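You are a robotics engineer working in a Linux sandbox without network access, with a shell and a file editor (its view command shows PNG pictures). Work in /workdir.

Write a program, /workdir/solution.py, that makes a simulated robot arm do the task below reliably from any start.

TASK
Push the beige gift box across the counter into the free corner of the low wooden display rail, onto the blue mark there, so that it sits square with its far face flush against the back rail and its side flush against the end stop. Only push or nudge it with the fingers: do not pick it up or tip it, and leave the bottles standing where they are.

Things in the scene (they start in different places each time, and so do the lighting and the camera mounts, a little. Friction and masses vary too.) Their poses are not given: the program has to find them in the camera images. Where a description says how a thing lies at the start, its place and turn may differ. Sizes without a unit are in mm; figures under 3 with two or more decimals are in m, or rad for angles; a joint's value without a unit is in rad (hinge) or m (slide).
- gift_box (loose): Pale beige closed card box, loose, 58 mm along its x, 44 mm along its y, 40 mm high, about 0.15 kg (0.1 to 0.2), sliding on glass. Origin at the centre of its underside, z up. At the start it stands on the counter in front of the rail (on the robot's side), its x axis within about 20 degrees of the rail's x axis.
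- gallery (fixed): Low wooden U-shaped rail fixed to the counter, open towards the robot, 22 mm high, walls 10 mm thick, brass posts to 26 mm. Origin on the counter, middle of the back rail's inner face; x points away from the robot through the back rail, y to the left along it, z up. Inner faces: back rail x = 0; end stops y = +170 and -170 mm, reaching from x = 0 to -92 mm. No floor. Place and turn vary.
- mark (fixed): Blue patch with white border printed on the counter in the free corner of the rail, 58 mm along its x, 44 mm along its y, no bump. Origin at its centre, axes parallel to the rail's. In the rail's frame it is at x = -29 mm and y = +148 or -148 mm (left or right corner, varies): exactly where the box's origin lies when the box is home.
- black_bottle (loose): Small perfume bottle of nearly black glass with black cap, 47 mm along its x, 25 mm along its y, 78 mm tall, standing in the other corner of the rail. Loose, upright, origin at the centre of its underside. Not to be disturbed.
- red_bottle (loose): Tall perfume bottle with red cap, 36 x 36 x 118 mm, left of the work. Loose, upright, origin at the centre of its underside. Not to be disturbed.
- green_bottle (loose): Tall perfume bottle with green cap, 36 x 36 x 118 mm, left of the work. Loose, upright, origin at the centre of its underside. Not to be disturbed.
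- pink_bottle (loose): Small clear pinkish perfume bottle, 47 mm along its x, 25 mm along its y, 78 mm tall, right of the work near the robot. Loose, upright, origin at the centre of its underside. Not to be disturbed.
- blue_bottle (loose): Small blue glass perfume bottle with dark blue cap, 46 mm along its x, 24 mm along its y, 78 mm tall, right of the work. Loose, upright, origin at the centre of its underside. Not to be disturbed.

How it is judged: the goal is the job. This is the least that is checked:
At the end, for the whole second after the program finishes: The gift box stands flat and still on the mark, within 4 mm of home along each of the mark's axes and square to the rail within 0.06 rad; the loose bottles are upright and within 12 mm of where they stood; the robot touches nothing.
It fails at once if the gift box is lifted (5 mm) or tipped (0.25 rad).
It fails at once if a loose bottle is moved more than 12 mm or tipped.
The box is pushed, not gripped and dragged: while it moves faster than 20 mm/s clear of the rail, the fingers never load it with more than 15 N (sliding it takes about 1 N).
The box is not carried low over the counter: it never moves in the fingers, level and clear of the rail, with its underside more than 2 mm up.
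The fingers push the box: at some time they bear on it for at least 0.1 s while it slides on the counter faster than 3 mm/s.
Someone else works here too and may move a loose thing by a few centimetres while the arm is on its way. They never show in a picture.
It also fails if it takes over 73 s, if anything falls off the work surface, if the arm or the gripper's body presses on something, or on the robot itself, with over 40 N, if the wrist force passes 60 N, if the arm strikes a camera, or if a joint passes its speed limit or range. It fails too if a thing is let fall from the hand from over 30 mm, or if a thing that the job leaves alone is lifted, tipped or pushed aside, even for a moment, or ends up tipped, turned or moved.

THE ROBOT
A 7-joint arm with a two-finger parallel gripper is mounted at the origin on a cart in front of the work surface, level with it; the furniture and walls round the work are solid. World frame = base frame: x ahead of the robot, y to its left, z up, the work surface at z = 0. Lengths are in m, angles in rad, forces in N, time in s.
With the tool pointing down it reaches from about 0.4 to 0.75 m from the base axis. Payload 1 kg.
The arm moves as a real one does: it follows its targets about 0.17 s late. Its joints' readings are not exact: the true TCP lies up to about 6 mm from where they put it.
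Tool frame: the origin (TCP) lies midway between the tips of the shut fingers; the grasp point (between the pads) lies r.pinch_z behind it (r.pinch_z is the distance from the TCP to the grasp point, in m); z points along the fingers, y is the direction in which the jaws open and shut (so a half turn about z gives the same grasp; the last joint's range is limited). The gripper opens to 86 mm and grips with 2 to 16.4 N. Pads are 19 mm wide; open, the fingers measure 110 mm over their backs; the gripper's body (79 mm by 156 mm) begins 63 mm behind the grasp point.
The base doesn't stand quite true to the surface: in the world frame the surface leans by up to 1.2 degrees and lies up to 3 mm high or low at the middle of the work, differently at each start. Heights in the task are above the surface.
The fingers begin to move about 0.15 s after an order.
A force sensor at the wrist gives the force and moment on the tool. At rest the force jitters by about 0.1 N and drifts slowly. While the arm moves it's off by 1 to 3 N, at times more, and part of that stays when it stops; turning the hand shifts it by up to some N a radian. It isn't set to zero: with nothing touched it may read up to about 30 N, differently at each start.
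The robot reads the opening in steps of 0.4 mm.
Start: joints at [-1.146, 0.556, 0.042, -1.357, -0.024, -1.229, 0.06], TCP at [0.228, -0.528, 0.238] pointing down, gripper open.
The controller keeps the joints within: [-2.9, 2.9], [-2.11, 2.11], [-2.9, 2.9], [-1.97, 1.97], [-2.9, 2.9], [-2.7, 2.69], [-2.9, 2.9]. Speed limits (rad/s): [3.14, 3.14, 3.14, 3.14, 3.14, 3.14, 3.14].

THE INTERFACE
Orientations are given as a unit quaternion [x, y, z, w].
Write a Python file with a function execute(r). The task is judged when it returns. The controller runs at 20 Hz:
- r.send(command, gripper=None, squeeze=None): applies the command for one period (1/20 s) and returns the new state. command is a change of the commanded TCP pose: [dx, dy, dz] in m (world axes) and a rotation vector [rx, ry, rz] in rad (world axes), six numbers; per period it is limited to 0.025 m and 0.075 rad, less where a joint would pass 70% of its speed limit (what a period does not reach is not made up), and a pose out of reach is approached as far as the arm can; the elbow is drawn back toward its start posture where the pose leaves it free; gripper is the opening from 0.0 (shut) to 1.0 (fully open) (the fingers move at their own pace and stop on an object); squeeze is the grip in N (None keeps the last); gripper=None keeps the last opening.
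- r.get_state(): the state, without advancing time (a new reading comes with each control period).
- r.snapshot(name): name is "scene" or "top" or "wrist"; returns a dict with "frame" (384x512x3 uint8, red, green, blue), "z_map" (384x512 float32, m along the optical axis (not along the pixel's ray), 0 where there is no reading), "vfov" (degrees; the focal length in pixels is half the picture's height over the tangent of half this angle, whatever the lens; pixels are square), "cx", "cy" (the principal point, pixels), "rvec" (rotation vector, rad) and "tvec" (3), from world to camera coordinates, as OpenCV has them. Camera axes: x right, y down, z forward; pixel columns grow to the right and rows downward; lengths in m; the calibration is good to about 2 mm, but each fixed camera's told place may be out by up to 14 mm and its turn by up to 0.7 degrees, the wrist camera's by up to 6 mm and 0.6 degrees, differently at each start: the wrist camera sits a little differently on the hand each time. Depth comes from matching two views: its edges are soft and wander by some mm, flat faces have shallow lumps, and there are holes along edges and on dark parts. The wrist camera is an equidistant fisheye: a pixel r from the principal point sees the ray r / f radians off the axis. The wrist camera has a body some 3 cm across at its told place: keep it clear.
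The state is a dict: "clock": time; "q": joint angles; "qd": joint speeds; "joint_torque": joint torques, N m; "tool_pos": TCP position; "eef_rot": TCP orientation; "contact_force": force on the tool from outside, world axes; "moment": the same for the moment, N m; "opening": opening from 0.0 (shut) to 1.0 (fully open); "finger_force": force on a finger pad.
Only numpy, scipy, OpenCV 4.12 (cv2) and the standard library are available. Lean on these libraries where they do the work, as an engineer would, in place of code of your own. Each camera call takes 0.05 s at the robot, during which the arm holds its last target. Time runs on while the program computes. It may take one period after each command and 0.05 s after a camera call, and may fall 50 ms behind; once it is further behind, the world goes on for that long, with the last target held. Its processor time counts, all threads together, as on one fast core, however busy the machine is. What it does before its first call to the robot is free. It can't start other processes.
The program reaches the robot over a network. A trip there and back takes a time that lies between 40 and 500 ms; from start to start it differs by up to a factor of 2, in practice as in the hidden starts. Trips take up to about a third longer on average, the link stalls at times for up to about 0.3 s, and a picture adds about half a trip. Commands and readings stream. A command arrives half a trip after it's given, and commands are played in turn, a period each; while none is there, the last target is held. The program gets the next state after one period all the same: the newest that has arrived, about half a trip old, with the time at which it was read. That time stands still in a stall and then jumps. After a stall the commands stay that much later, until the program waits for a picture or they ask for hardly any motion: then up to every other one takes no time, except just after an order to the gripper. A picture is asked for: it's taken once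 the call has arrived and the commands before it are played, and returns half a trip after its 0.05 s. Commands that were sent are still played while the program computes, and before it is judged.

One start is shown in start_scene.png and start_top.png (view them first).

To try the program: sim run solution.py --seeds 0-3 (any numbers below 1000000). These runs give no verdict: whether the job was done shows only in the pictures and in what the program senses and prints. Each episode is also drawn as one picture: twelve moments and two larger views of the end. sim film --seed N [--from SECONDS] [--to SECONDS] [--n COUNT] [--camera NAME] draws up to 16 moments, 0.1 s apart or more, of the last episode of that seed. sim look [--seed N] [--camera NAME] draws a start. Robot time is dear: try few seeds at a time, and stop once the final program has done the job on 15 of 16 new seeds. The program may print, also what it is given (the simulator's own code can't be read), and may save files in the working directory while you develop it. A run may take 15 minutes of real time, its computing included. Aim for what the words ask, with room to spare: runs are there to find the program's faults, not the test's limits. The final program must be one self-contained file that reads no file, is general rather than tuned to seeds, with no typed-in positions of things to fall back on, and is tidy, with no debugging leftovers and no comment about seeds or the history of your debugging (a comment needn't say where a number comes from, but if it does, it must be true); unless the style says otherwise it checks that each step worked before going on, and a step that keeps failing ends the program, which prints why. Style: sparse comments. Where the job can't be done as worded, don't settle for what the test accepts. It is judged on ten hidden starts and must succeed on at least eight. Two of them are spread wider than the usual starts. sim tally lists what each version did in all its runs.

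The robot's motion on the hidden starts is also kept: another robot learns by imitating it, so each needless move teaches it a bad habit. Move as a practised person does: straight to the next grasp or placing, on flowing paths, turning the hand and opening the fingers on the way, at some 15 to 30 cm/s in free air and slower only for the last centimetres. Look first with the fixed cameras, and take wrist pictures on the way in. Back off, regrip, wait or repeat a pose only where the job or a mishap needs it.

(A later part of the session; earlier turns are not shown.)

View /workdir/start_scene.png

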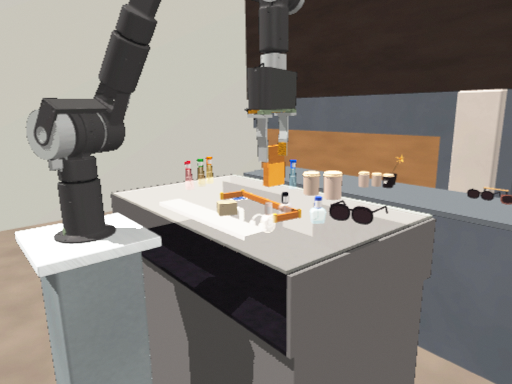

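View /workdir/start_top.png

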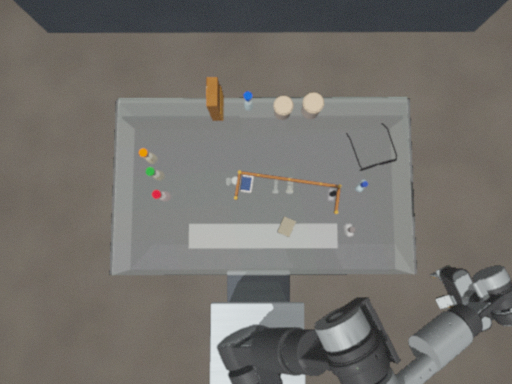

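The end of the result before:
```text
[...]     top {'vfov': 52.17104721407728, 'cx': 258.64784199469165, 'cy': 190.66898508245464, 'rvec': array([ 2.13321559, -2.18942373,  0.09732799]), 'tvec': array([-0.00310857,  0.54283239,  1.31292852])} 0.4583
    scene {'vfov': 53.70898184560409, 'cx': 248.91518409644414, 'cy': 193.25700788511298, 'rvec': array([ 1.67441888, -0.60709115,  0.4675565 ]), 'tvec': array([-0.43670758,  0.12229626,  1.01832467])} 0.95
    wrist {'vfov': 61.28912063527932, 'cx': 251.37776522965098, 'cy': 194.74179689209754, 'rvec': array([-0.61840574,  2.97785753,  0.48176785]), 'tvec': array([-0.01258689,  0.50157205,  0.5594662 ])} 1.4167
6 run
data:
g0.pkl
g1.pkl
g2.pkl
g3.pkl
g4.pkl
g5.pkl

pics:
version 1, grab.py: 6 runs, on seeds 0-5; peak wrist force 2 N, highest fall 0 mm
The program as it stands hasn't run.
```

```bash
cd /workdir; cat > v.py <<'E'
import pickle,numpy as np,cv2
from scipy.spatial.transform import Rotation as R
ims=[]
for k in range(6):
    d=pickle.load(open(f'data/g{k}.pkl','rb'))
    t=d['top']; f=t['frame'][110:290,130:400,::-1]
    z=t['z_map'][110:290,130:400]
    zz=cv2.applyColorMap(np.clip((np.median(z)+.02-z)/.1*255,0,255).astype('u1'),cv2.COLORMAP_JET)
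    ims.append(np.hstack([cv2.resize(x,None,fx=3,fy=3,interpolation=cv2.INTER_CUBIC) for x in(f,zz)]))
    for n in('top','scene','wrist'):
        Rm=R.from_rotvec(d[n]['rvec']); c=-Rm.inv().apply(d[n]['tvec'])
        if n=='wrist':
            T=R.from_quat(d['state']['eef_rot']); print('cam in tool',T.inv().apply(c-d['state']['tool_pos']));print((T.inv()*Rm.inv()).as_matrix().round(3)); print(T.as_matrix().round(3))
        else: print(n,c)
cv2.imwrite('a.png',np.vstack(ims[:3]));cv2.imwrite('b.png',np.vstack(ims[3:]))
d=pickle.load(open(f'data/g0.pkl','rb'))
cv2.imwrite('c.png',np.hstack([cv2.resize(d['scene']['frame'][96:288,100:356,::-1],None,fx=4,fy=4,interpolation=cv2.INTER_CUBIC),cv2.resize(d['wrist']['frame'][...,::-1],None,fx=2,fy=2)]))
E
python3 v.py
```

View /workdir/a.png

View /workdir/b.png

View /workdir/c.png

```text
top [ 0.40255426 -0.02548681  1.3634137 ]
scene [-0.27613421 -1.05075512  0.29938452]
cam in tool [ 0.07857508  0.01372852 -0.14473106]
[[ 0.    -0.955 -0.297]
 [ 1.     0.001 -0.   ]
 [ 0.001 -0.297  0.955]]
[[ 0.398 -0.918 -0.001]
 [-0.917 -0.398  0.009]
 [-0.009 -0.002 -1.   ]]
top [ 0.43265353 -0.01371077  1.35095102]
scene [-0.27478372 -1.07210371  0.30964733]
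cam in tool [ 0.07857567  0.01375787 -0.14471893]
[[ 0.    -0.955 -0.297]
 [ 1.     0.001 -0.   ]
 [ 0.001 -0.297  0.955]]
[[ 0.397 -0.918 -0.001]
 [-0.918 -0.397  0.009]
 [-0.009 -0.002 -1.   ]]
top [ 0.44422484 -0.00487835  1.33895807]
scene [-0.24995456 -1.04752244  0.32758518]
cam in tool [ 0.07857799  0.01367688 -0.14472685]
[[ 0.001 -0.955 -0.297]
 [ 1.     0.001 -0.   ]
 [ 0.001 -0.297  0.955]]
[[ 0.397 -0.918 -0.002]
 [-0.918 -0.397  0.009]
 [-0.009 -0.002 -1.   ]]
top [ 0.41051711 -0.036767    1.37389901]
scene [-0.28321518 -1.06674646  0.30102832]
cam in tool [ 0.07856004  0.01381616 -0.14472728]
[[ 0.    -0.955 -0.297]
 [ 1.     0.    -0.   ]
 [ 0.001 -0.297  0.955]]
[[ 0.397 -0.918 -0.001]
 [-0.918 -0.397  0.009]
 [-0.009 -0.002 -1.   ]]
top [ 0.44154547 -0.0045983   1.33461503]
scene [-0.26019168 -1.03934055  0.35826596]
cam in tool [ 0.07857886  0.01357252 -0.1447177 ]
[[ 0.001 -0.955 -0.297]
 [ 1.     0.001 -0.   ]
 [ 0.001 -0.297  0.955]]
[[ 0.397 -0.918 -0.002]
 [-0.918 -0.397  0.009]
 [-0.009 -0.002 -1.   ]]
top [ 0.40333643 -0.0339758   1.36184556]
scene [-0.26406324 -1.04115084  0.29821226]
cam in tool [ 0.07877564  0.01403876 -0.14592581]
[[ 0.    -0.955 -0.295]
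 [ 1.     0.    -0.   ]
 [ 0.    -0.295  0.955]]
[[ 0.398 -0.918 -0.006]
 [-0.917 -0.398  0.02 ]
 [-0.021 -0.003 -1.   ]]
```

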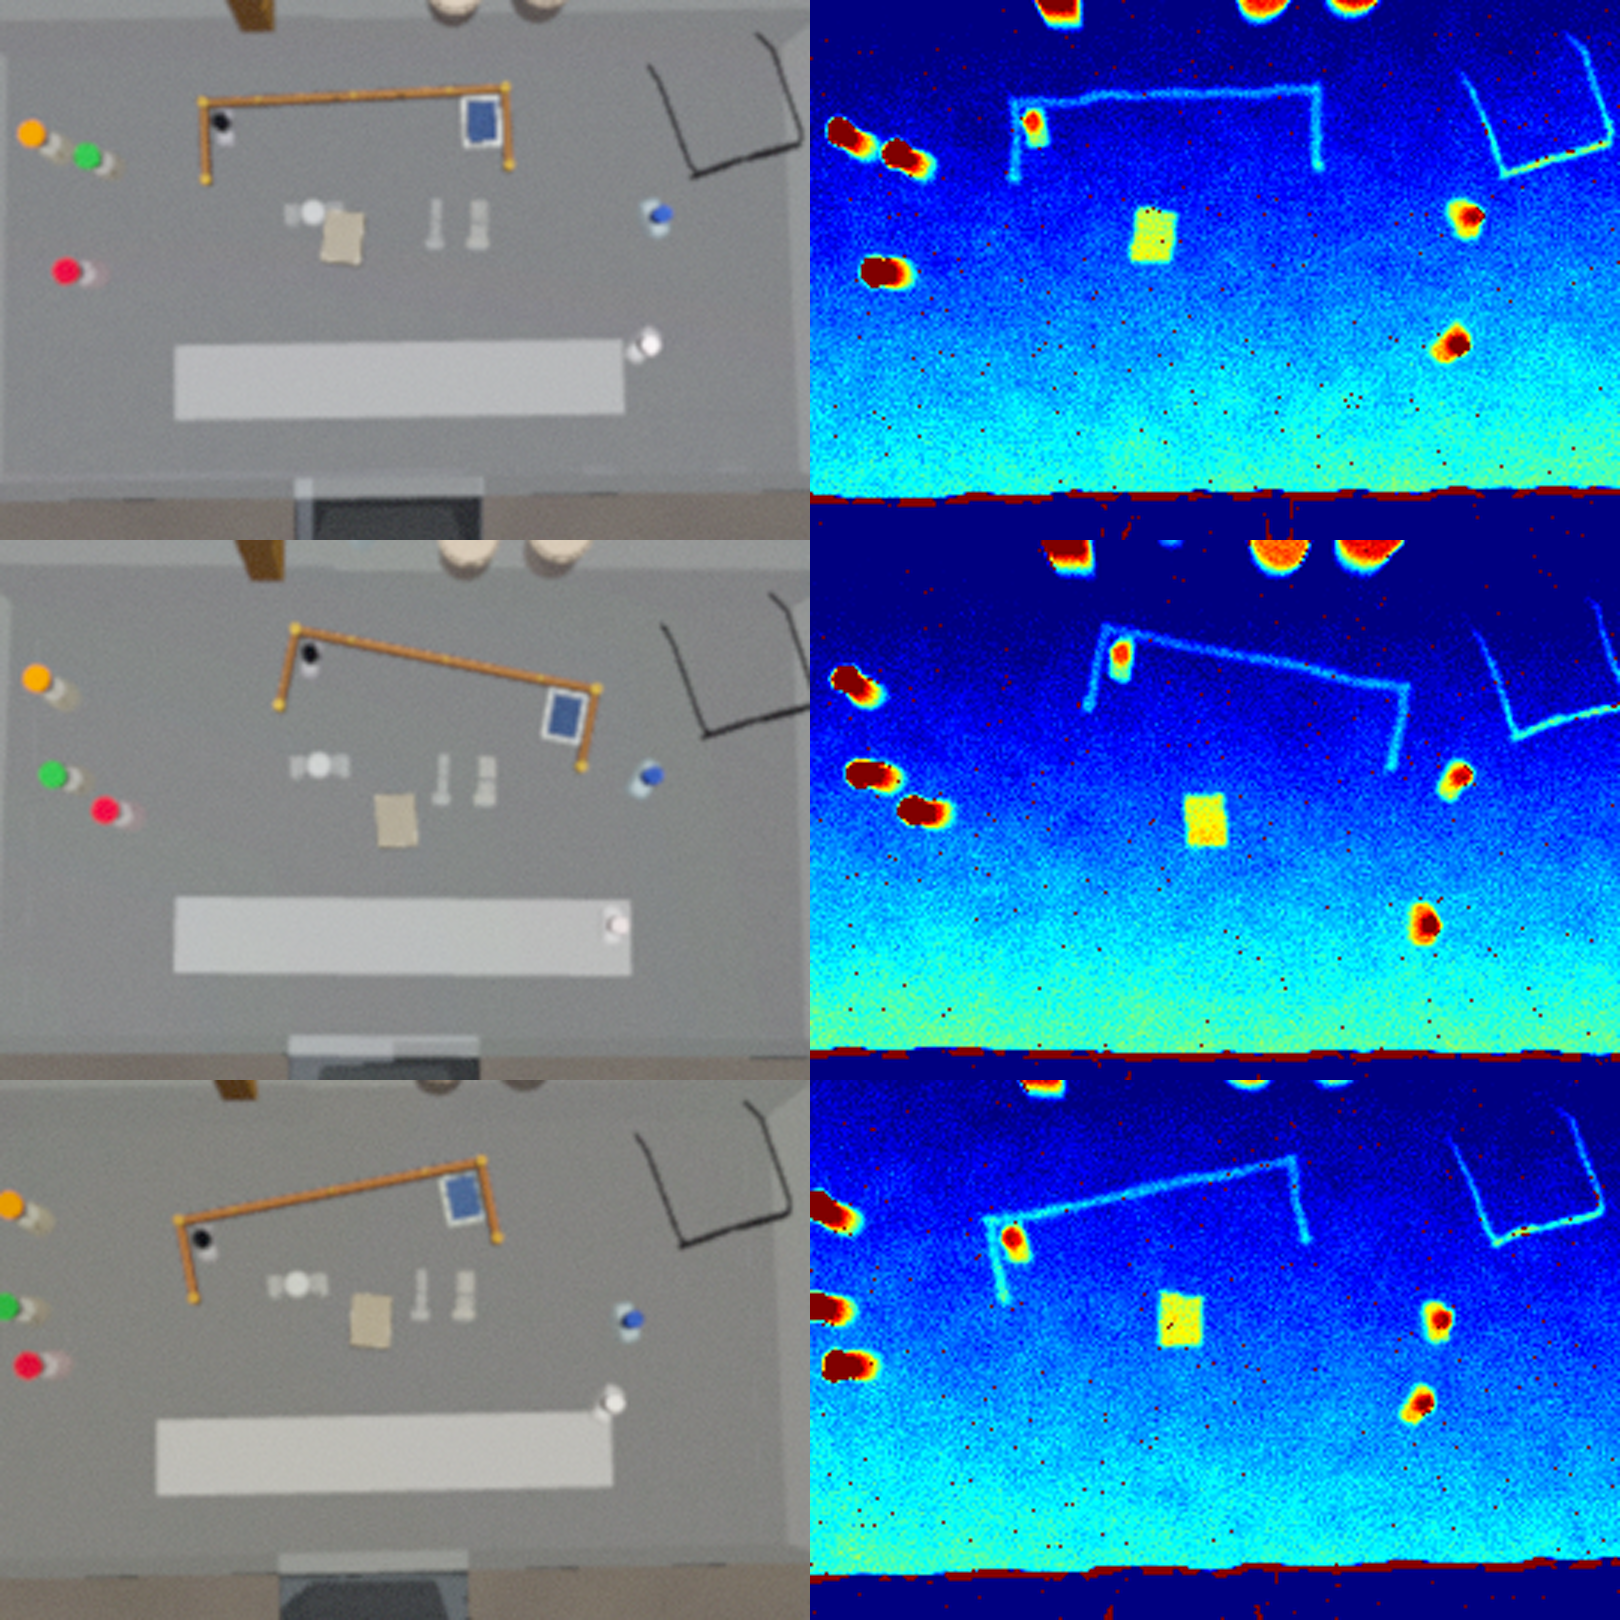

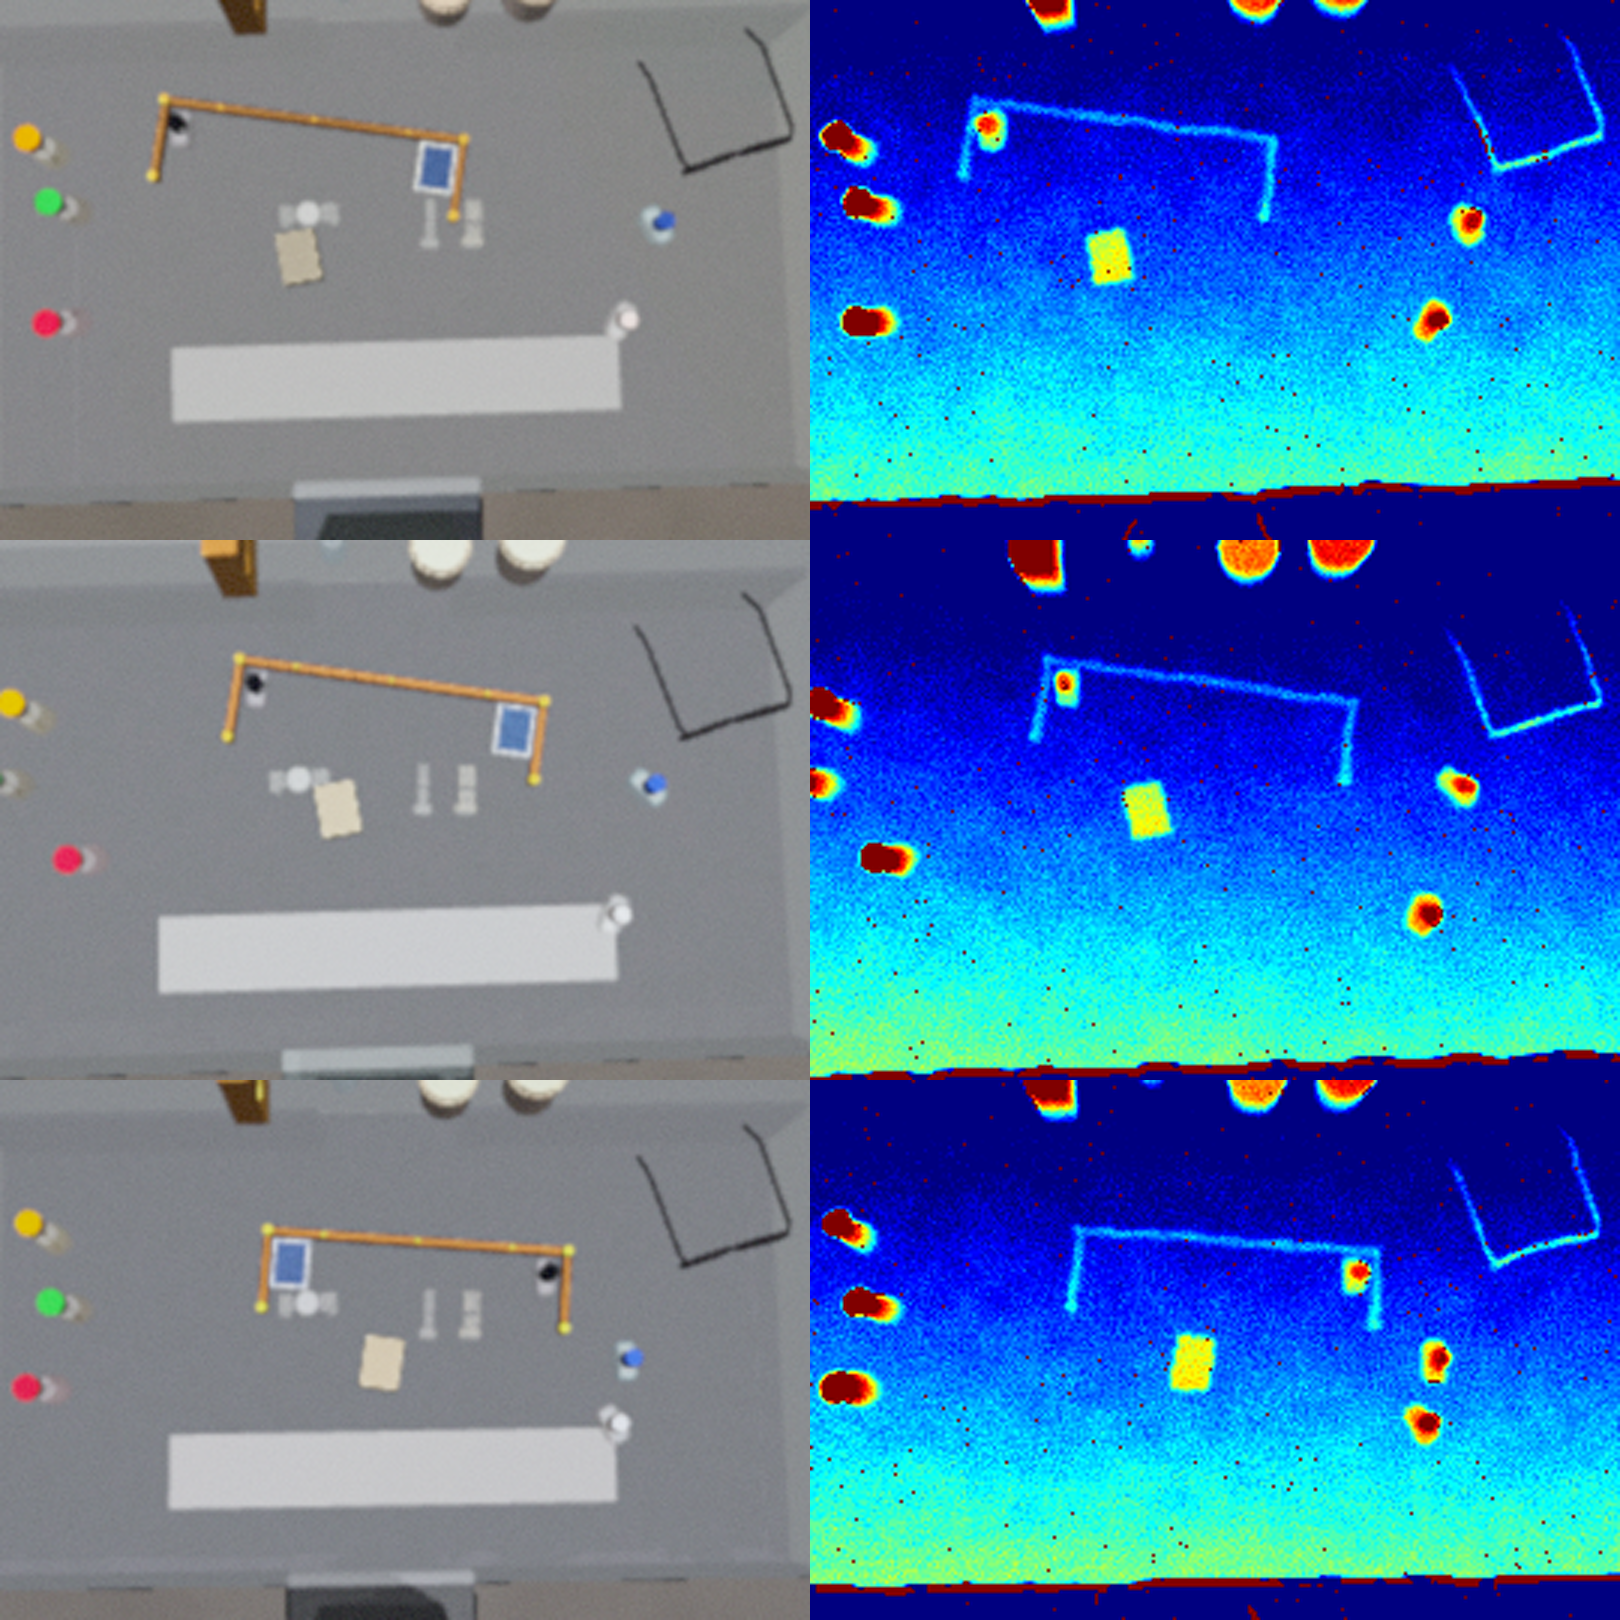

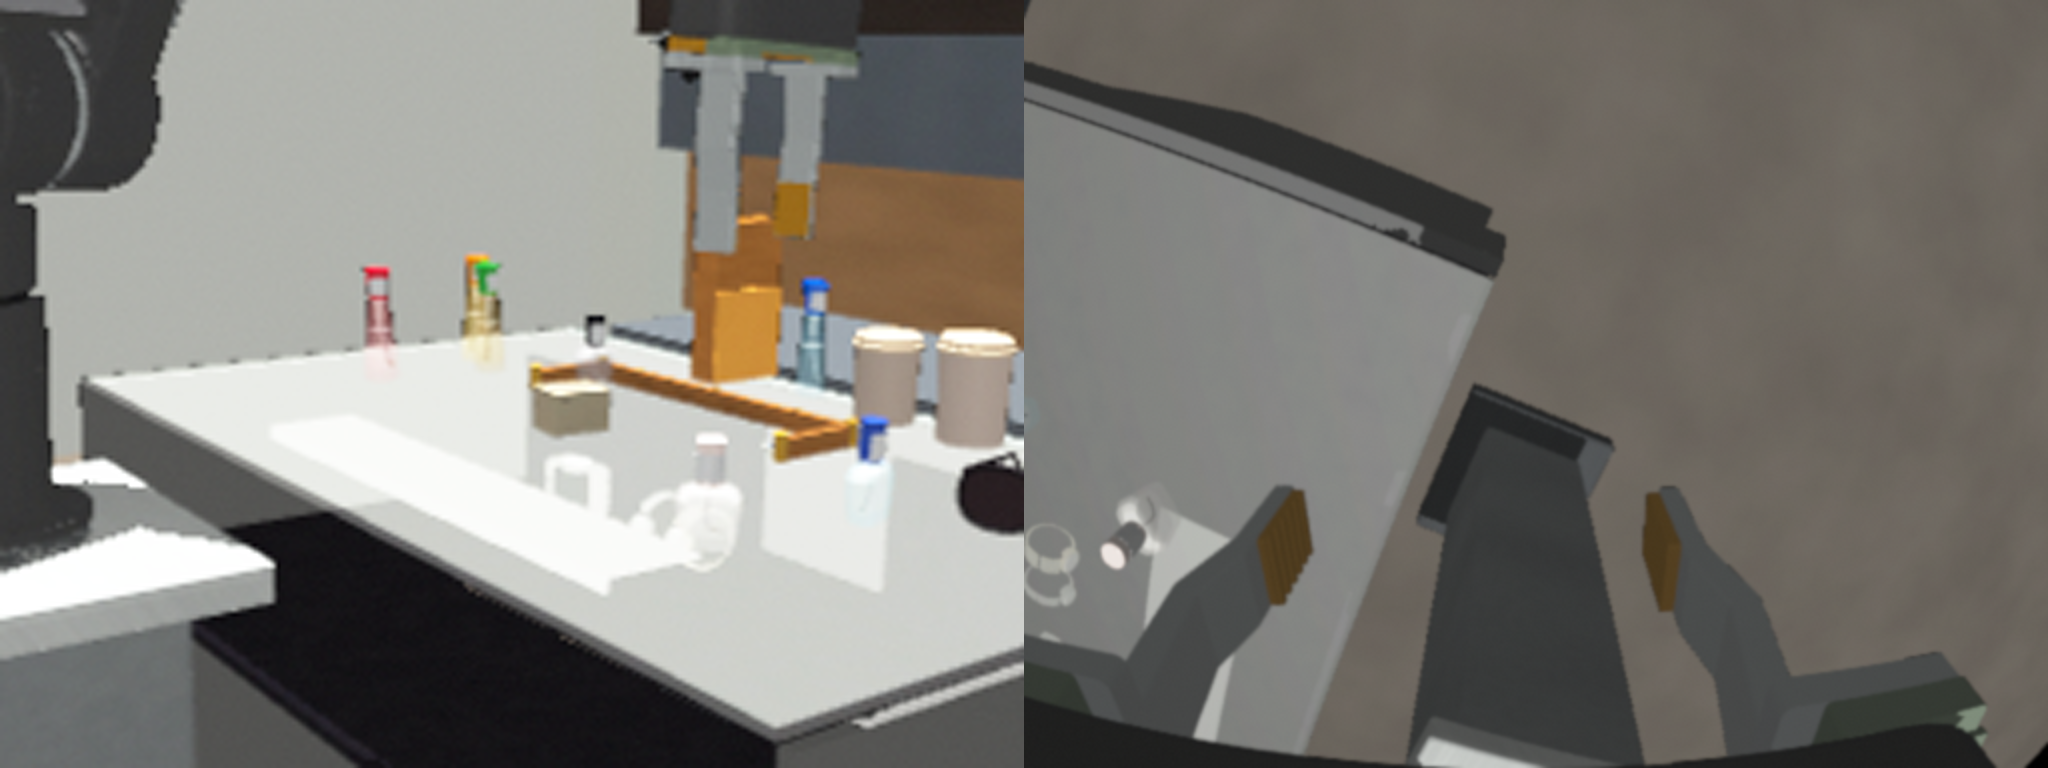

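```bash
cd /workdir; cat > v2.py <<'E'
import pickle,numpy as np,cv2
from scipy.spatial.transform import Rotation as R
def cloud(s,fish):
    z=s['z_map'];h,w=z.shape;f=h/2/np.tan(np.radians(s['vfov'])/2)
    u,v=np.meshgrid((np.arange(w)-s['cx'])/f,(np.arange(h)-s['cy'])/f)
    if fish:
        r=np.hypot(u,v)+1e-9;k=np.tan(r)/r;u=u*k;v=v*k
    P=np.dstack([u*z,v*z,z])
    return (P-s['tvec'])@R.from_rotvec(s['rvec']).as_matrix()
if __name__=='__main__':
  ims=[]
  for k in range(6):
    d=pickle.load(open(f'data/g{k}.pkl','rb'))
    t=d['wrist']; f=t['frame'][220:384,60:440,::-1]
    z=t['z_map'][220:384,60:440]
    zz=cv2.applyColorMap(np.clip((z-.08)/.1*255,0,255).astype('u1'),cv2.COLORMAP_JET)
    ims.append(np.hstack([cv2.resize(x,None,fx=2,fy=2,interpolation=cv2.INTER_NEAREST) for x in(f,zz)]))
    P=cloud(t,1); T=R.from_quat(d['state']['eef_rot']); Q=(P-d['state']['tool_pos'])@T.as_matrix()
    hsv=cv2.cvtColor(t['frame'],cv2.COLOR_RGB2HSV)
    m=(hsv[...,1]>110)&(hsv[...,0]>10)&(hsv[...,0]<30)&(t['z_map']>0)&(t['z_map']<.2)
    for sg in(-1,1):
        q=Q[m&(Q[...,1]*sg>0)]*1000
        print(k,sg,len(q),np.percentile(q,[2,50,98],axis=0).T.round(1).tolist())
  cv2.imwrite('a.png',np.vstack(ims))
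E
python3 v2.py
```

View /workdir/a.png

```text
0 -1 923 [[-8.4, 2.1, 9.2], [-45.0, -42.7, -41.9], [-31.0, -21.4, -6.7]]
0 1 717 [[-10.7, 3.3, 9.3], [42.5, 43.2, 45.7], [-30.8, -23.4, -6.0]]
1 -1 878 [[-12.3, -1.7, 5.6], [-43.2, -40.9, -40.0], [-30.8, -21.6, -4.7]]
1 1 704 [[-14.3, -0.2, 6.2], [44.3, 45.0, 47.4], [-30.1, -22.2, 1.3]]
2 -1 933 [[-14.4, -0.8, 6.3], [-50.0, -47.0, -46.2], [-29.2, -19.7, -1.9]]
2 1 651 [[-12.6, 0.9, 6.7], [38.3, 39.2, 41.5], [-29.4, -22.5, -1.0]]
3 -1 877 [[-14.7, -2.7, 4.7], [-44.7, -42.0, -41.1], [-27.3, -17.8, -1.6]]
3 1 665 [[-13.0, -1.1, 4.6], [43.1, 43.9, 46.2], [-27.9, -21.5, -2.5]]
4 -1 858 [[-9.5, 2.2, 9.4], [-45.5, -43.0, -42.1], [-23.7, -14.4, 1.2]]
4 1 627 [[-6.4, 4.1, 10.2], [42.2, 42.9, 45.3], [-23.7, -17.3, 0.1]]
5 -1 901 [[-6.2, 6.1, 13.7], [-43.8, -41.2, -40.4], [-26.5, -17.6, 2.2]]
5 1 699 [[-3.7, 6.8, 13.5], [44.0, 44.8, 47.4], [-26.8, -19.8, -2.7]]
```

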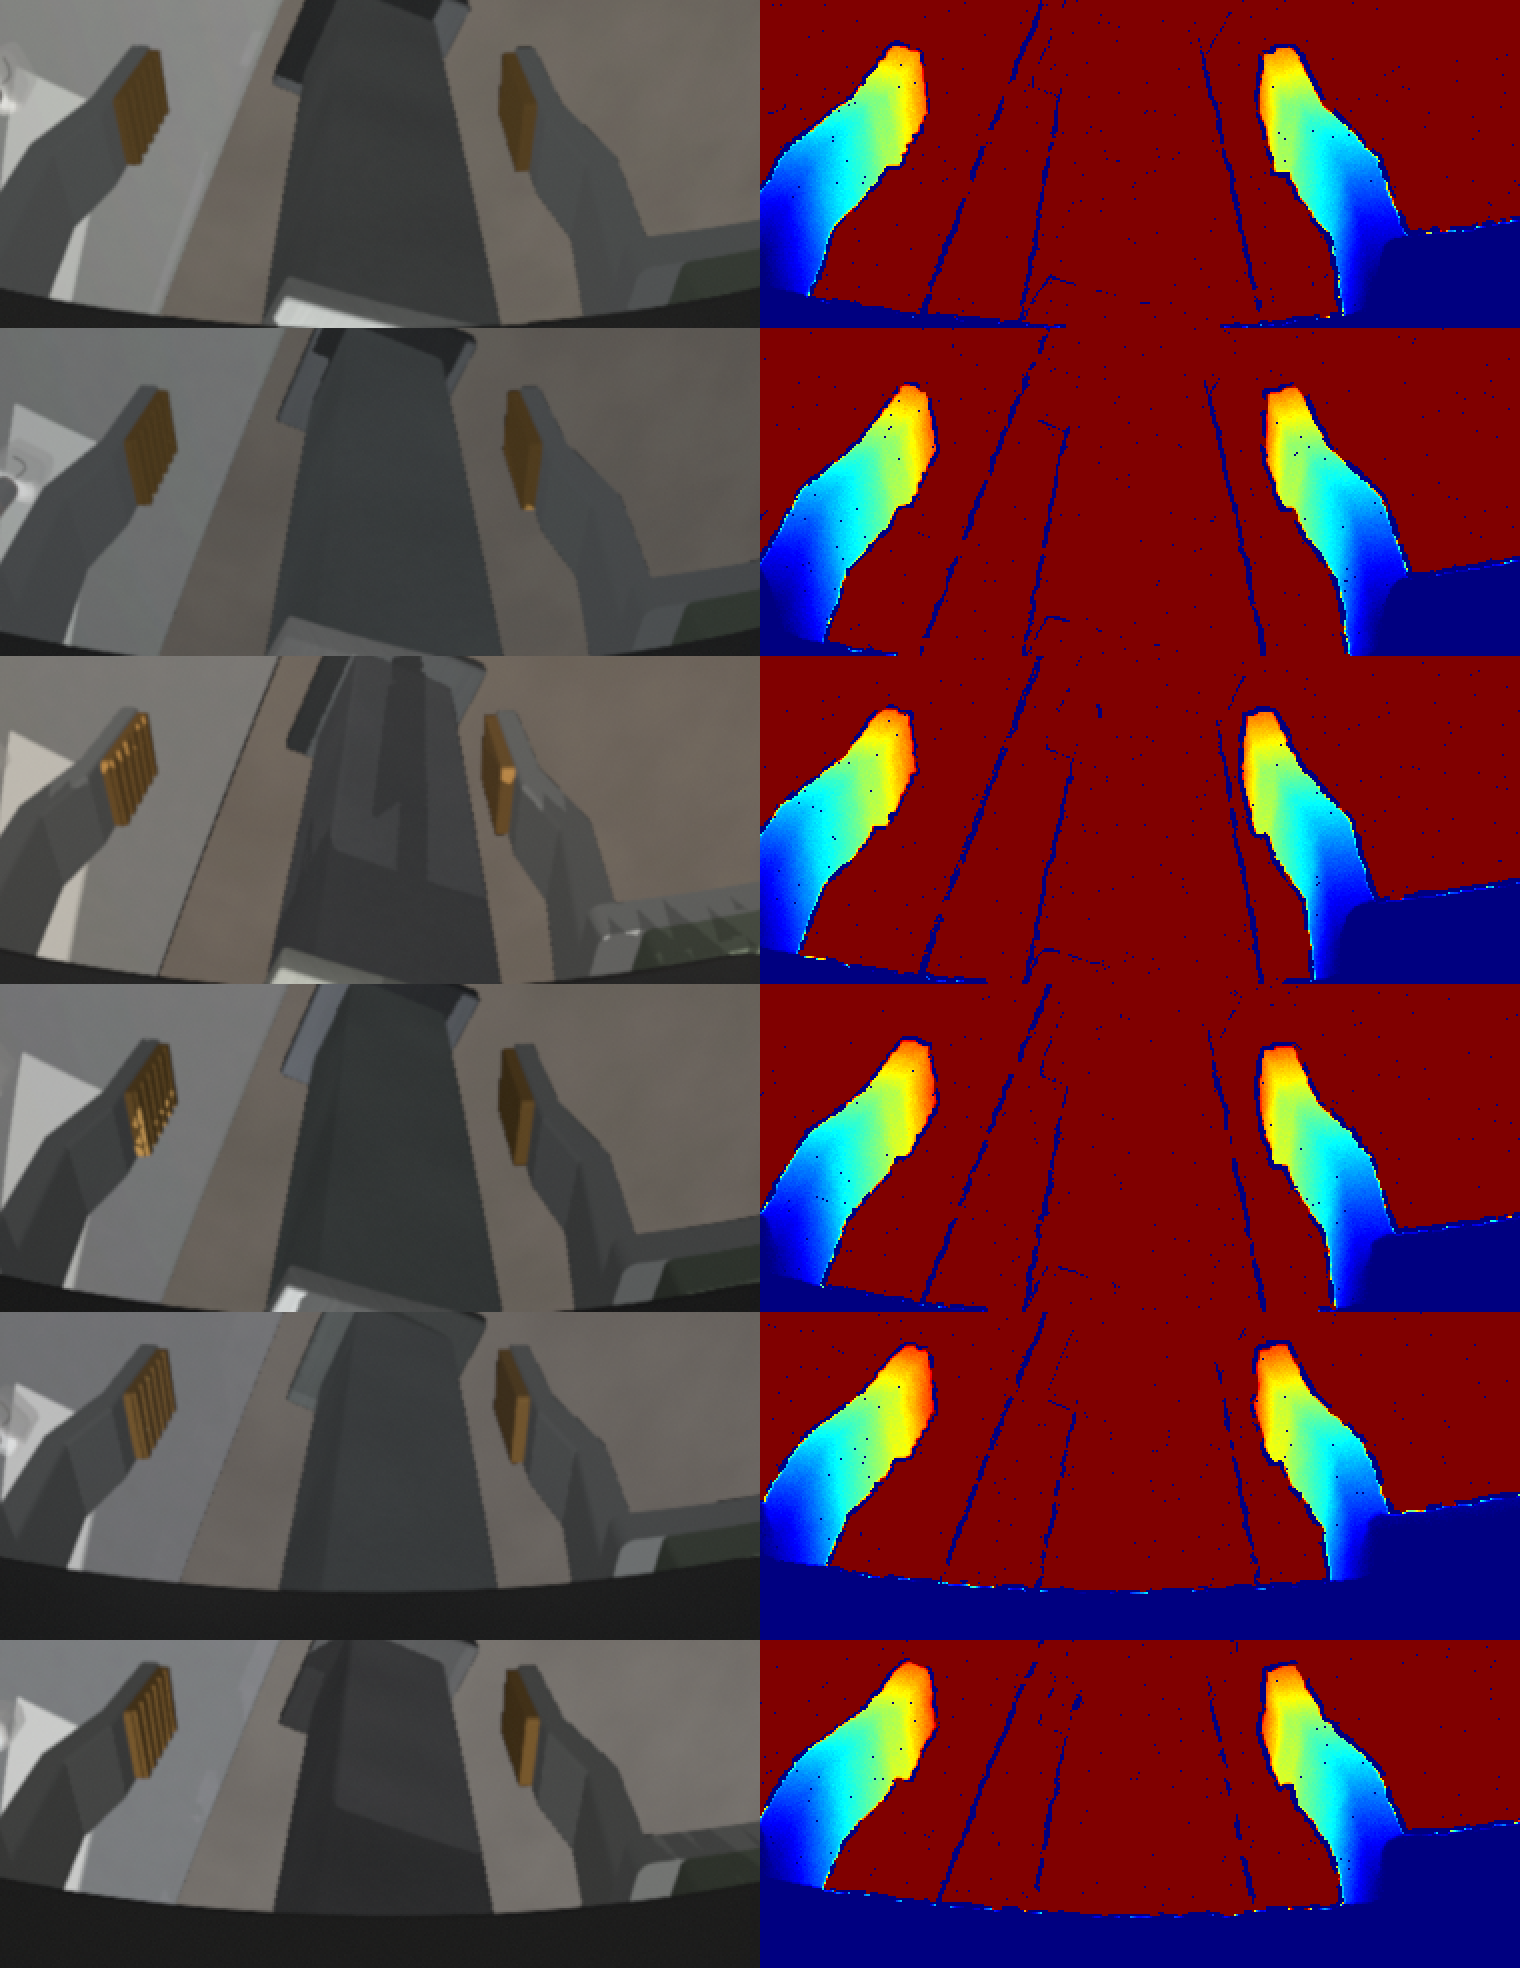

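```bash
cd /workdir; cat > v3.py <<'E'
from v2 import *
ims=[]
for k in range(4):
    d=pickle.load(open(f'data/g{k}.pkl','rb'))
    t=d['wrist']
    P=cloud(t,1); T=R.from_quat(d['state']['eef_rot']); Q=(P-d['state']['tool_pos'])@T.as_matrix()*1000
    m=(t['z_map']>0)&(t['z_map']<.2)
    q=Q[m];c=t['frame'][m][:,::-1].astype(int)*2
    im=np.full((450,1100,3),255,'u1')
    for g in range(-100,101,10):
        cv2.line(im,(0,400+g*4),(1100,400+g*4),(200,200,200) if g else (0,0,255));cv2.line(im,(400+g*4,0),(400+g*4,450),(200,200,200) if g else (0,0,255))
    for g in range(-30,31,10): cv2.line(im,(950+g*4,0),(950+g*4,450),(200,200,200) if g else (0,0,255))
    for p,cc in zip(q,c):
        cv2.circle(im,(int(400+p[1]*4),int(400+p[2]*4)),1,[int(x) for x in cc],-1)
        cv2.circle(im,(int(950+p[0]*4),int(400+p[2]*4)),1,[int(x) for x in cc],-1)
    ims.append(im)
cv2.imwrite('a.png',np.vstack(ims))
E
python3 v3.py
```

View /workdir/a.png

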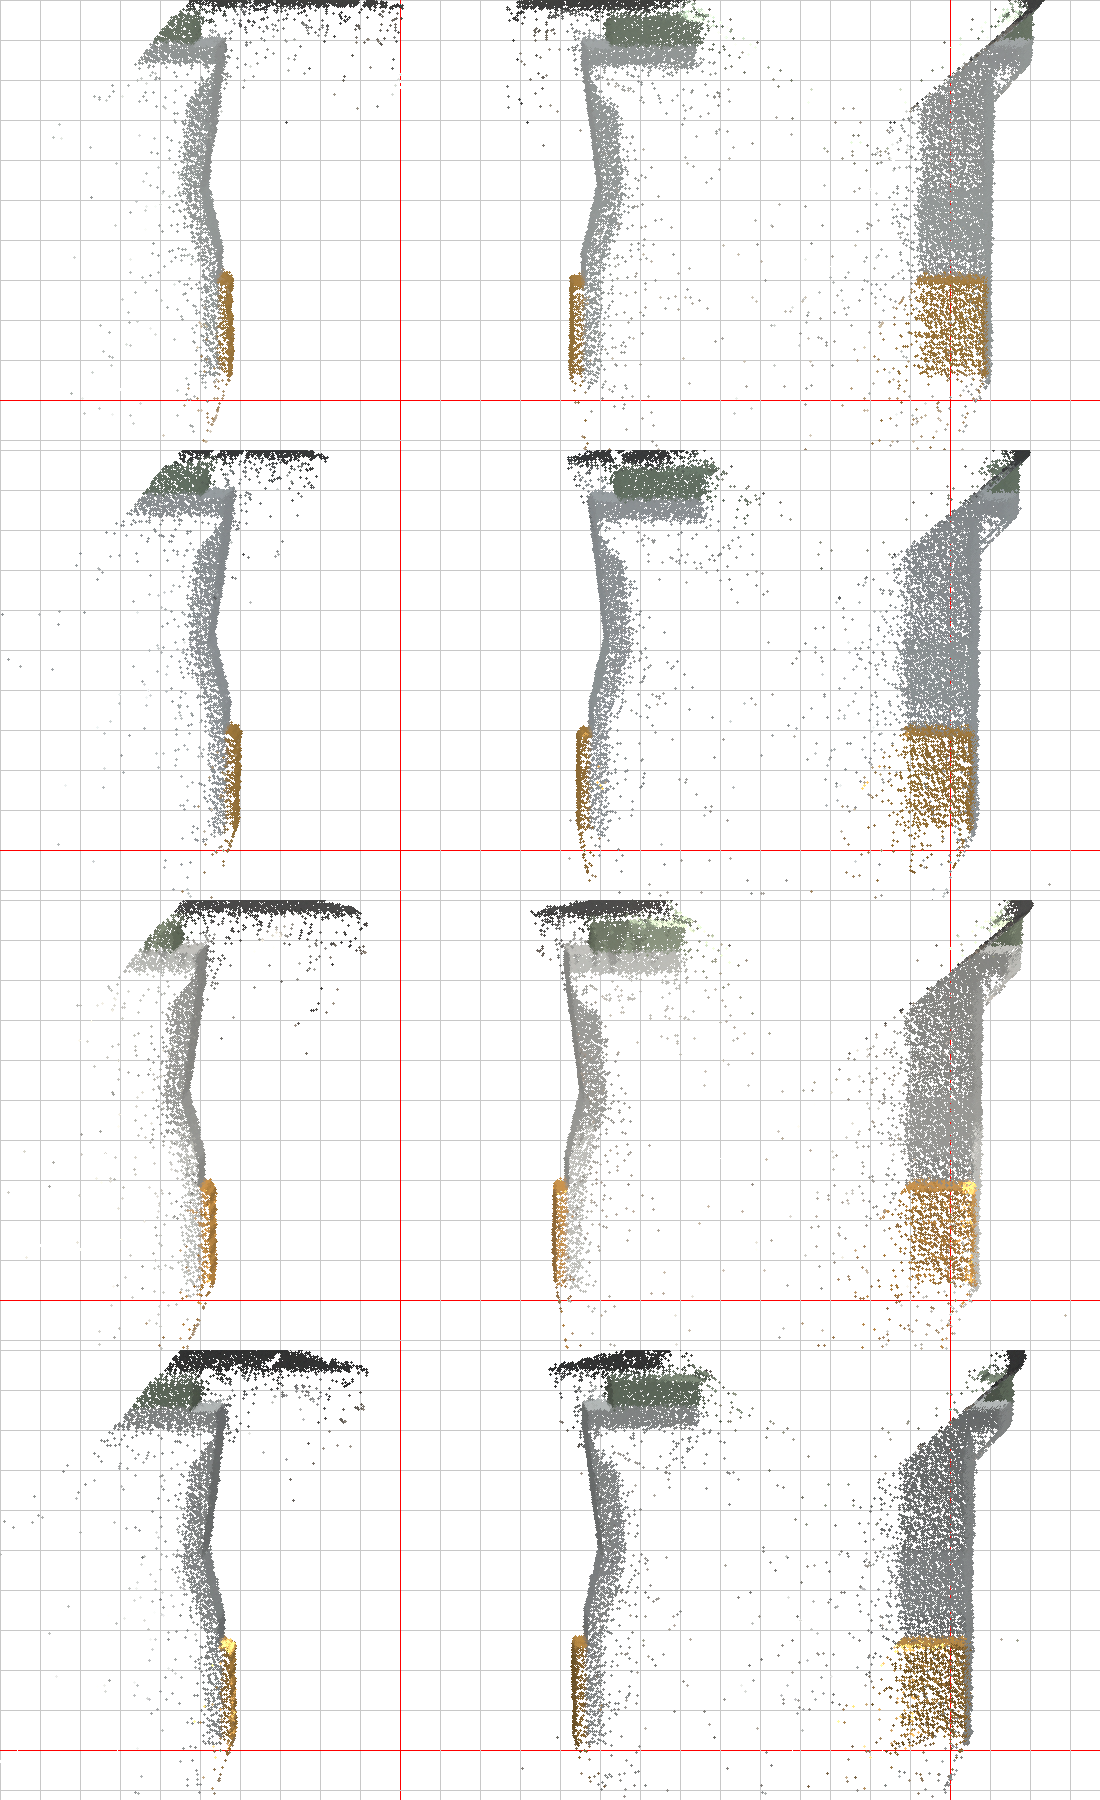

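```bash
cd /workdir; cat > per.py <<'E'
import numpy as np, cv2
from scipy.optimize import least_squares
from scipy.spatial.transform import Rotation as Rot
def rot2(a): return np.array([[np.cos(a),-np.sin(a)],[np.sin(a),np.cos(a)]])
class View:
    def __init__(s,shot,fish):
        s.rgb=shot['frame'];z=shot['z_map'];h,w=z.shape;s.f=h/2/np.tan(np.radians(shot['vfov'])/2)
        u,v=np.meshgrid((np.arange(w)-shot['cx'])/s.f,(np.arange(h)-shot['cy'])/s.f)
        if fish:
            r=np.hypot(u,v)+1e-9;k=np.tan(r)/r;u=u*k;v=v*k
        s.R=Rot.from_rotvec(shot['rvec']).as_matrix();s.eye=-s.R.T@shot['tvec']
        s.rays=np.dstack([u,v,np.ones_like(u)])@s.R
        s.P=s.eye+s.rays*z[...,None];s.ok=z>0
        s.hsv=cv2.cvtColor(s.rgb,cv2.COLOR_RGB2HSV)
        p=s.P[::4,::4][s.ok[::4,::4]];p=p[abs(p[:,2])<.05]
        A=np.c_[p[:,:2],np.ones(len(p))];c=np.array([0,0,np.median(p[:,2])])
        for t in(.02,.01,.005,.003):
            k=abs(A@c-p[:,2])<t;c=np.linalg.lstsq(A[k],p[k,2],rcond=None)[0]
        s.plane=c;s.h=np.where(s.ok,s.P[...,2]-s.P[...,:2]@c[:2]-c[2],np.nan)
    def onplane(s,m,h):
        d=s.rays[m];n=np.r_[-s.plane[:2],1];t=(s.plane[2]+h-s.eye@n)/(d@n)
        return (s.eye+d*t[:,None])[:,:2]
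def blobs(m,minn):
    n,l,st,_=cv2.connectedComponentsWithStats(m.astype('u1'))
    return [l==i for i in range(1,n) if st[i,4]>=minn]
def rect(p):
    c,(w,h),a=cv2.minAreaRect((p*1000).astype('f4'));a=np.radians(a)
    if w<h:w,h,a=h,w,a+np.pi/2
    return np.array(c)/1000,w/1000,h/1000,(a+np.pi/2)%np.pi-np.pi/2
def box(v):
    m=(abs(v.h-.04)<.008)
    m=cv2.morphologyEx(m.astype('u1'),cv2.MORPH_CLOSE,np.ones((3,3)));m=cv2.morphologyEx(m,cv2.MORPH_OPEN,np.ones((3,3)))
    out=[]
    for b in blobs(m,60):
        c,l,w,a=rect(v.onplane(b,.04));out.append((abs(l-.058)+abs(w-.044),c,l,w,a,np.median(v.hsv[b],0),np.nanmedian(v.h[b])))
    return min(out,key=lambda o:o[0])
def rail(v):
    H,S,V=v.hsv.transpose(2,0,1)
    m=(H>5)&(H<32)&(S>70)&~(abs(v.h-.012)>.025)
    out=[]
    for b in blobs(m,150):
        p=v.onplane(b,.02);c,l,w,a=rect(p);out.append((abs(l-.36)+abs(w-.102),c,l,w,a,p))
    _,c,l,w,a,p=min(out,key=lambda o:o[0])
    a=a%np.pi-np.pi/2
    def res(x):
        q=(p-x[:2])@rot2(x[2]);d1=q[:,0]-.005;d2=abs(q[:,1])-.175
        return np.where(abs(d1)<abs(d2),d1,d2)
    x=least_squares(res,np.r_[c+rot2(a)@[.041,0],a],loss='soft_l1',f_scale=.004).x
    bl=(H>100)&(H<125)&(S>70)&(abs(v.h)<.015)
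    q=(v.onplane(bl,0)-x[:2])@rot2(x[2])
    n=[(np.hypot(*(q-[-.029,sg*.148]).T)<.03).sum() for sg in(1,-1)]
    return x,(1 if n[0]>n[1] else -1),n,l,w
if __name__=='__main__':
    import pickle
    np.set_printoptions(precision=4,suppress=True)
    for k in range(6):
      d=pickle.load(open(f'data/g{k}.pkl','rb'))
      for n in('top','top2'):
        v=View(d[n],0);b=box(v);r=rail(v);print(k,v.plane,b[1:],r,(b[1]-r[0][:2])@rot2(r[0][2]),b[4]-r[0][2])
E
python3 per.py
cat > ex_body.py <<'E'

import pickle,os
def execute(r):
    np.set_printoptions(precision=4,suppress=True)
    log=[];shots=[]
    v=View(r.snapshot('top'),0);b=box(v);rl,side,*_=rail(v)
    s=r.get_state();cur=np.r_[s['tool_pos']];Rc=Rot.from_quat(s['eef_rot'])
    def down(y):return Rot.from_euler('z',y)*Rot.from_euler('x',np.pi)
    def go(p,y,T,g=None,via=None,stop=None):
        nonlocal cur,Rc
        p0=cur.copy();R0=Rc;w=(down(y)*R0.inv()).as_rotvec();n=int(T*20)
        for i in range(1,n+1):
            t=i/n;u=t if stop else t*t*(3-2*t)
            q=p0+(p-p0)*u if via is None else (1-u)**2*p0+2*u*(1-u)*via+u*u*p
            Rn=Rot.from_rotvec(w*u)*R0
            s=r.send(np.r_[q-cur,(Rn*Rc.inv()).as_rotvec()],gripper=g);cur=q;Rc=Rn;log.append((cur.copy(),Rc.as_quat(),s))
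            if stop and stop(s):break
    def wait(T):
        for i in range(int(T*20)):log.append((cur.copy(),Rc.as_quat(),r.send(np.zeros(6))))
    def shot():
        d=r.snapshot('wrist');shots.append((d,r.get_state(),len(log)));return d
    def tcp(c,a,back=0):
        A=np.array([-.029,0]);B=np.array([0,-.022*side]);e=(A-B)/np.linalg.norm(A-B);f=np.array([e[1],-e[0]])*side
        return c+rot2(a)@((A+B)/2-f*(.009+back)),a+np.arctan2(f[1],f[0])
    p,y=tcp(b[1],b[4],.012)
    go(np.r_[p,.09],y,3,g=.0364/.086,via=np.r_[p[0],p[1]-.1,.22])
    shot();wait(1);d=shot();w=View(d,1);s=r.get_state()
    T=Rot.from_quat(s['eef_rot']).as_matrix();Q=(w.P-s['tool_pos'])@T
    m=(w.hsv[...,1]>110)&(w.hsv[...,0]>10)&(w.hsv[...,0]<30)&w.ok&(Q[...,2]<.01);q=Q[m]
    off=np.array([np.percentile(q[:,0],98)-.009,(np.median(q[q[:,1]>0,1])+np.median(q[q[:,1]<0,1]))/2,np.percentile(q[:,2],2)+.028])
    o=T@off;bw=box(w);print('off',off,'box',b[1],b[4],bw[1:],'plane',v.plane,w.plane,'err',s['tool_pos']-cur)
    e=s['tool_pos']-cur+o
    p,y=tcp(bw[1],bw[4],.012);Z=lambda p:np.r_[p,w.plane@np.r_[p,1]+.012]-e
    go(Z(p),y,1.5);wait(.6);shot()
    home=rl[:2]+rot2(rl[2])@[-.029,side*.148]+(bw[1]-b[1])
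    p,y=tcp(bw[1],bw[4],-.003);go(Z(p),y,.7);wait(.5);shot()
    p,y=tcp(home,rl[2],.03);go(Z(p),y,3);shot();wait(1);shot()
    f0=r.get_state()['contact_force']
    p,y=tcp(home,rl[2],-.012);go(Z(p),y,5,stop=lambda s:np.linalg.norm(s['contact_force']-f0)>8);wait(1);shot()
    go(cur-np.r_[.01*np.cos(y),.01*np.sin(y),0],y,.6);go(cur+[0,0,.06],y,.8);wait(.5);shot()
    pickle.dump(dict(log=log,shots=shots,rail=rl,side=side,box=b,off=off),open(f'data/e{len([f for f in os.listdir("data") if f[0]=="e"])}.pkl','wb'))
E
sed '/^if __name__/,$d' per.py > ex.py; cat ex_body.py >> ex.py
```

```text
0 [ 0.0165 -0.003  -0.0088] (array([0.5424, 0.0289]), 0.05930615234375, 0.04298555755615235, np.float64(-0.1726143839501395), array([ 20.,  32., 183.]), np.float64(0.03813229038209499)) (array([0.7016, 0.0156, 0.0366]), -1, [np.int64(0), np.int64(112)], 0.363951171875, 0.10216396331787109) [-0.1586  0.0191] -0.20922715600875108
0 [ 0.0165 -0.0027 -0.0088] (array([0.5424, 0.0275]), 0.05450766754150391, 0.04405967330932617, np.float64(-0.013078917271434065), array([ 20.,  32., 183.]), np.float64(0.0392677004760348)) (array([0.7016, 0.0157, 0.0379]), -1, [np.int64(0), np.int64(112)], 0.3637442321777344, 0.10215936279296875) [-0.1586  0.0177] -0.051021128946984844
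1 [-0.004   0.0118  0.0082] (array([ 0.5131, -0.0104]), 0.05008360290527344, 0.043284770965576175, np.float64(-0.002069675641155122), array([ 22.,  36., 179.]), np.float64(0.03985688875150385)) (array([ 0.6945, -0.0668, -0.2029]), -1, [np.int64(0), np.int64(105)], 0.36373687744140626, 0.10544329833984376) [-0.1891  0.0187] 0.20080395097226533
1 [-0.0045  0.0121  0.0085] (array([ 0.5147, -0.0105]), 0.05340933609008789, 0.0433421630859375, np.float64(-0.0029320072021228327), array([ 21.,  36., 179.]), np.float64(0.04003904364344504)) (array([ 0.6946, -0.0666, -0.2018]), -1, [np.int64(0), np.int64(104)], 0.3637601623535156, 0.10547726440429687) [-0.1875  0.019 ] 0.19886453499230905
2 [-0.0208  0.007   0.0018] (array([0.5211, 0.0107]), 0.053605854034423826, 0.04014239501953125, np.float64(-0.018667161344801286), array([ 21.,  46., 177.]), np.float64(0.03914704557892127)) (array([0.6629, 0.0525, 0.1789]), -1, [np.int64(0), np.int64(118)], 0.3659365539550781, 0.10284083557128906) [-0.1471 -0.0159] -0.1975400555807503
2 [-0.0201  0.0074  0.0014] (array([0.5194, 0.0107]), 0.05024695587158203, 0.04013700103759766, np.float64(-0.018651981326588185), array([ 21.,  47., 178.]), np.float64(0.03945179931342753)) (array([0.6629, 0.0526, 0.1788]), -1, [np.int64(0), np.int64(119)], 0.36591659545898436, 0.10282970428466796) [-0.1487 -0.0157] -0.19745244116356628
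3 [0.0059 0.0183 0.0044] (array([0.5298, 0.0871]), 0.05364527130126953, 0.0400827522277832, np.float64(0.1566581375027143), array([ 21.,  39., 185.]), np.float64(0.039423731235737516)) (array([ 0.6855,  0.0695, -0.1639]), -1, [np.int64(0), np.int64(104)], 0.3633367919921875, 0.10343718719482421) [-0.1565 -0.0081] 0.3205326949411538
3 [0.0056 0.0182 0.0045] (array([0.5294, 0.0883]), 0.05659199905395508, 0.04234275436401367, np.float64(0.13929029916424884), array([ 21.,  39., 185.]), np.float64(0.03871622184741209)) (array([ 0.6855,  0.0694, -0.164 ]), -1, [np.int64(0), np.int64(105)], 0.36344140625, 0.10349082946777344) [-0.1571 -0.0068] 0.30333202786235824
4 [-0.0174 -0.0018  0.0002] (array([0.5247, 0.038 ]), 0.055041561126708986, 0.03982298278808594, np.float64(0.1614261446050944), array([ 22.,  32., 214.]), np.float64(0.03916696544578992)) (array([ 0.6665, -0.0287, -0.1768]), -1, [np.int64(0), np.int64(115)], 0.36279544067382813, 0.10434486389160157) [-0.1513  0.0408] 0.3381901616704085
4 [-0.0174 -0.0026  0.0003] (array([0.526 , 0.0375]), 0.0549730110168457, 0.041583992004394534, np.float64(0.1470119849421223), array([ 22.,  32., 214.]), np.float64(0.03883097023619071)) (array([ 0.6665, -0.0288, -0.1772]), -1, [np.int64(0), np.int64(115)], 0.36320407104492186, 0.10234593963623047) [-0.15    0.0405] 0.3241668521841363
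5 [-0.0026  0.0172 -0.0063] (array([ 0.497 , -0.0114]), 0.05876493835449219, 0.03965167236328125, np.float64(-0.18802090401430327), array([ 20.,  39., 212.]), np.float64(0.03819508975200211)) (array([ 0.6343, -0.0542, -0.0963]), 1, [np.int64(106), np.int64(0)], 0.36366461181640625, 0.10257498931884766) [-0.1408  0.0294] -0.09176621084078922
5 [-0.0023  0.0177 -0.0065] (array([ 0.4968, -0.0105]), 0.054506168365478516, 0.04076258850097656, np.float64(-0.026353576882987895), array([ 20.,  40., 212.]), np.float64(0.03938006468029996)) (array([ 0.6343, -0.0542, -0.096 ]), 1, [np.int64(105), np.int64(0)], 0.3636758117675781, 0.10256849670410156) [-0.141   0.0303] 0.069628567635404
```

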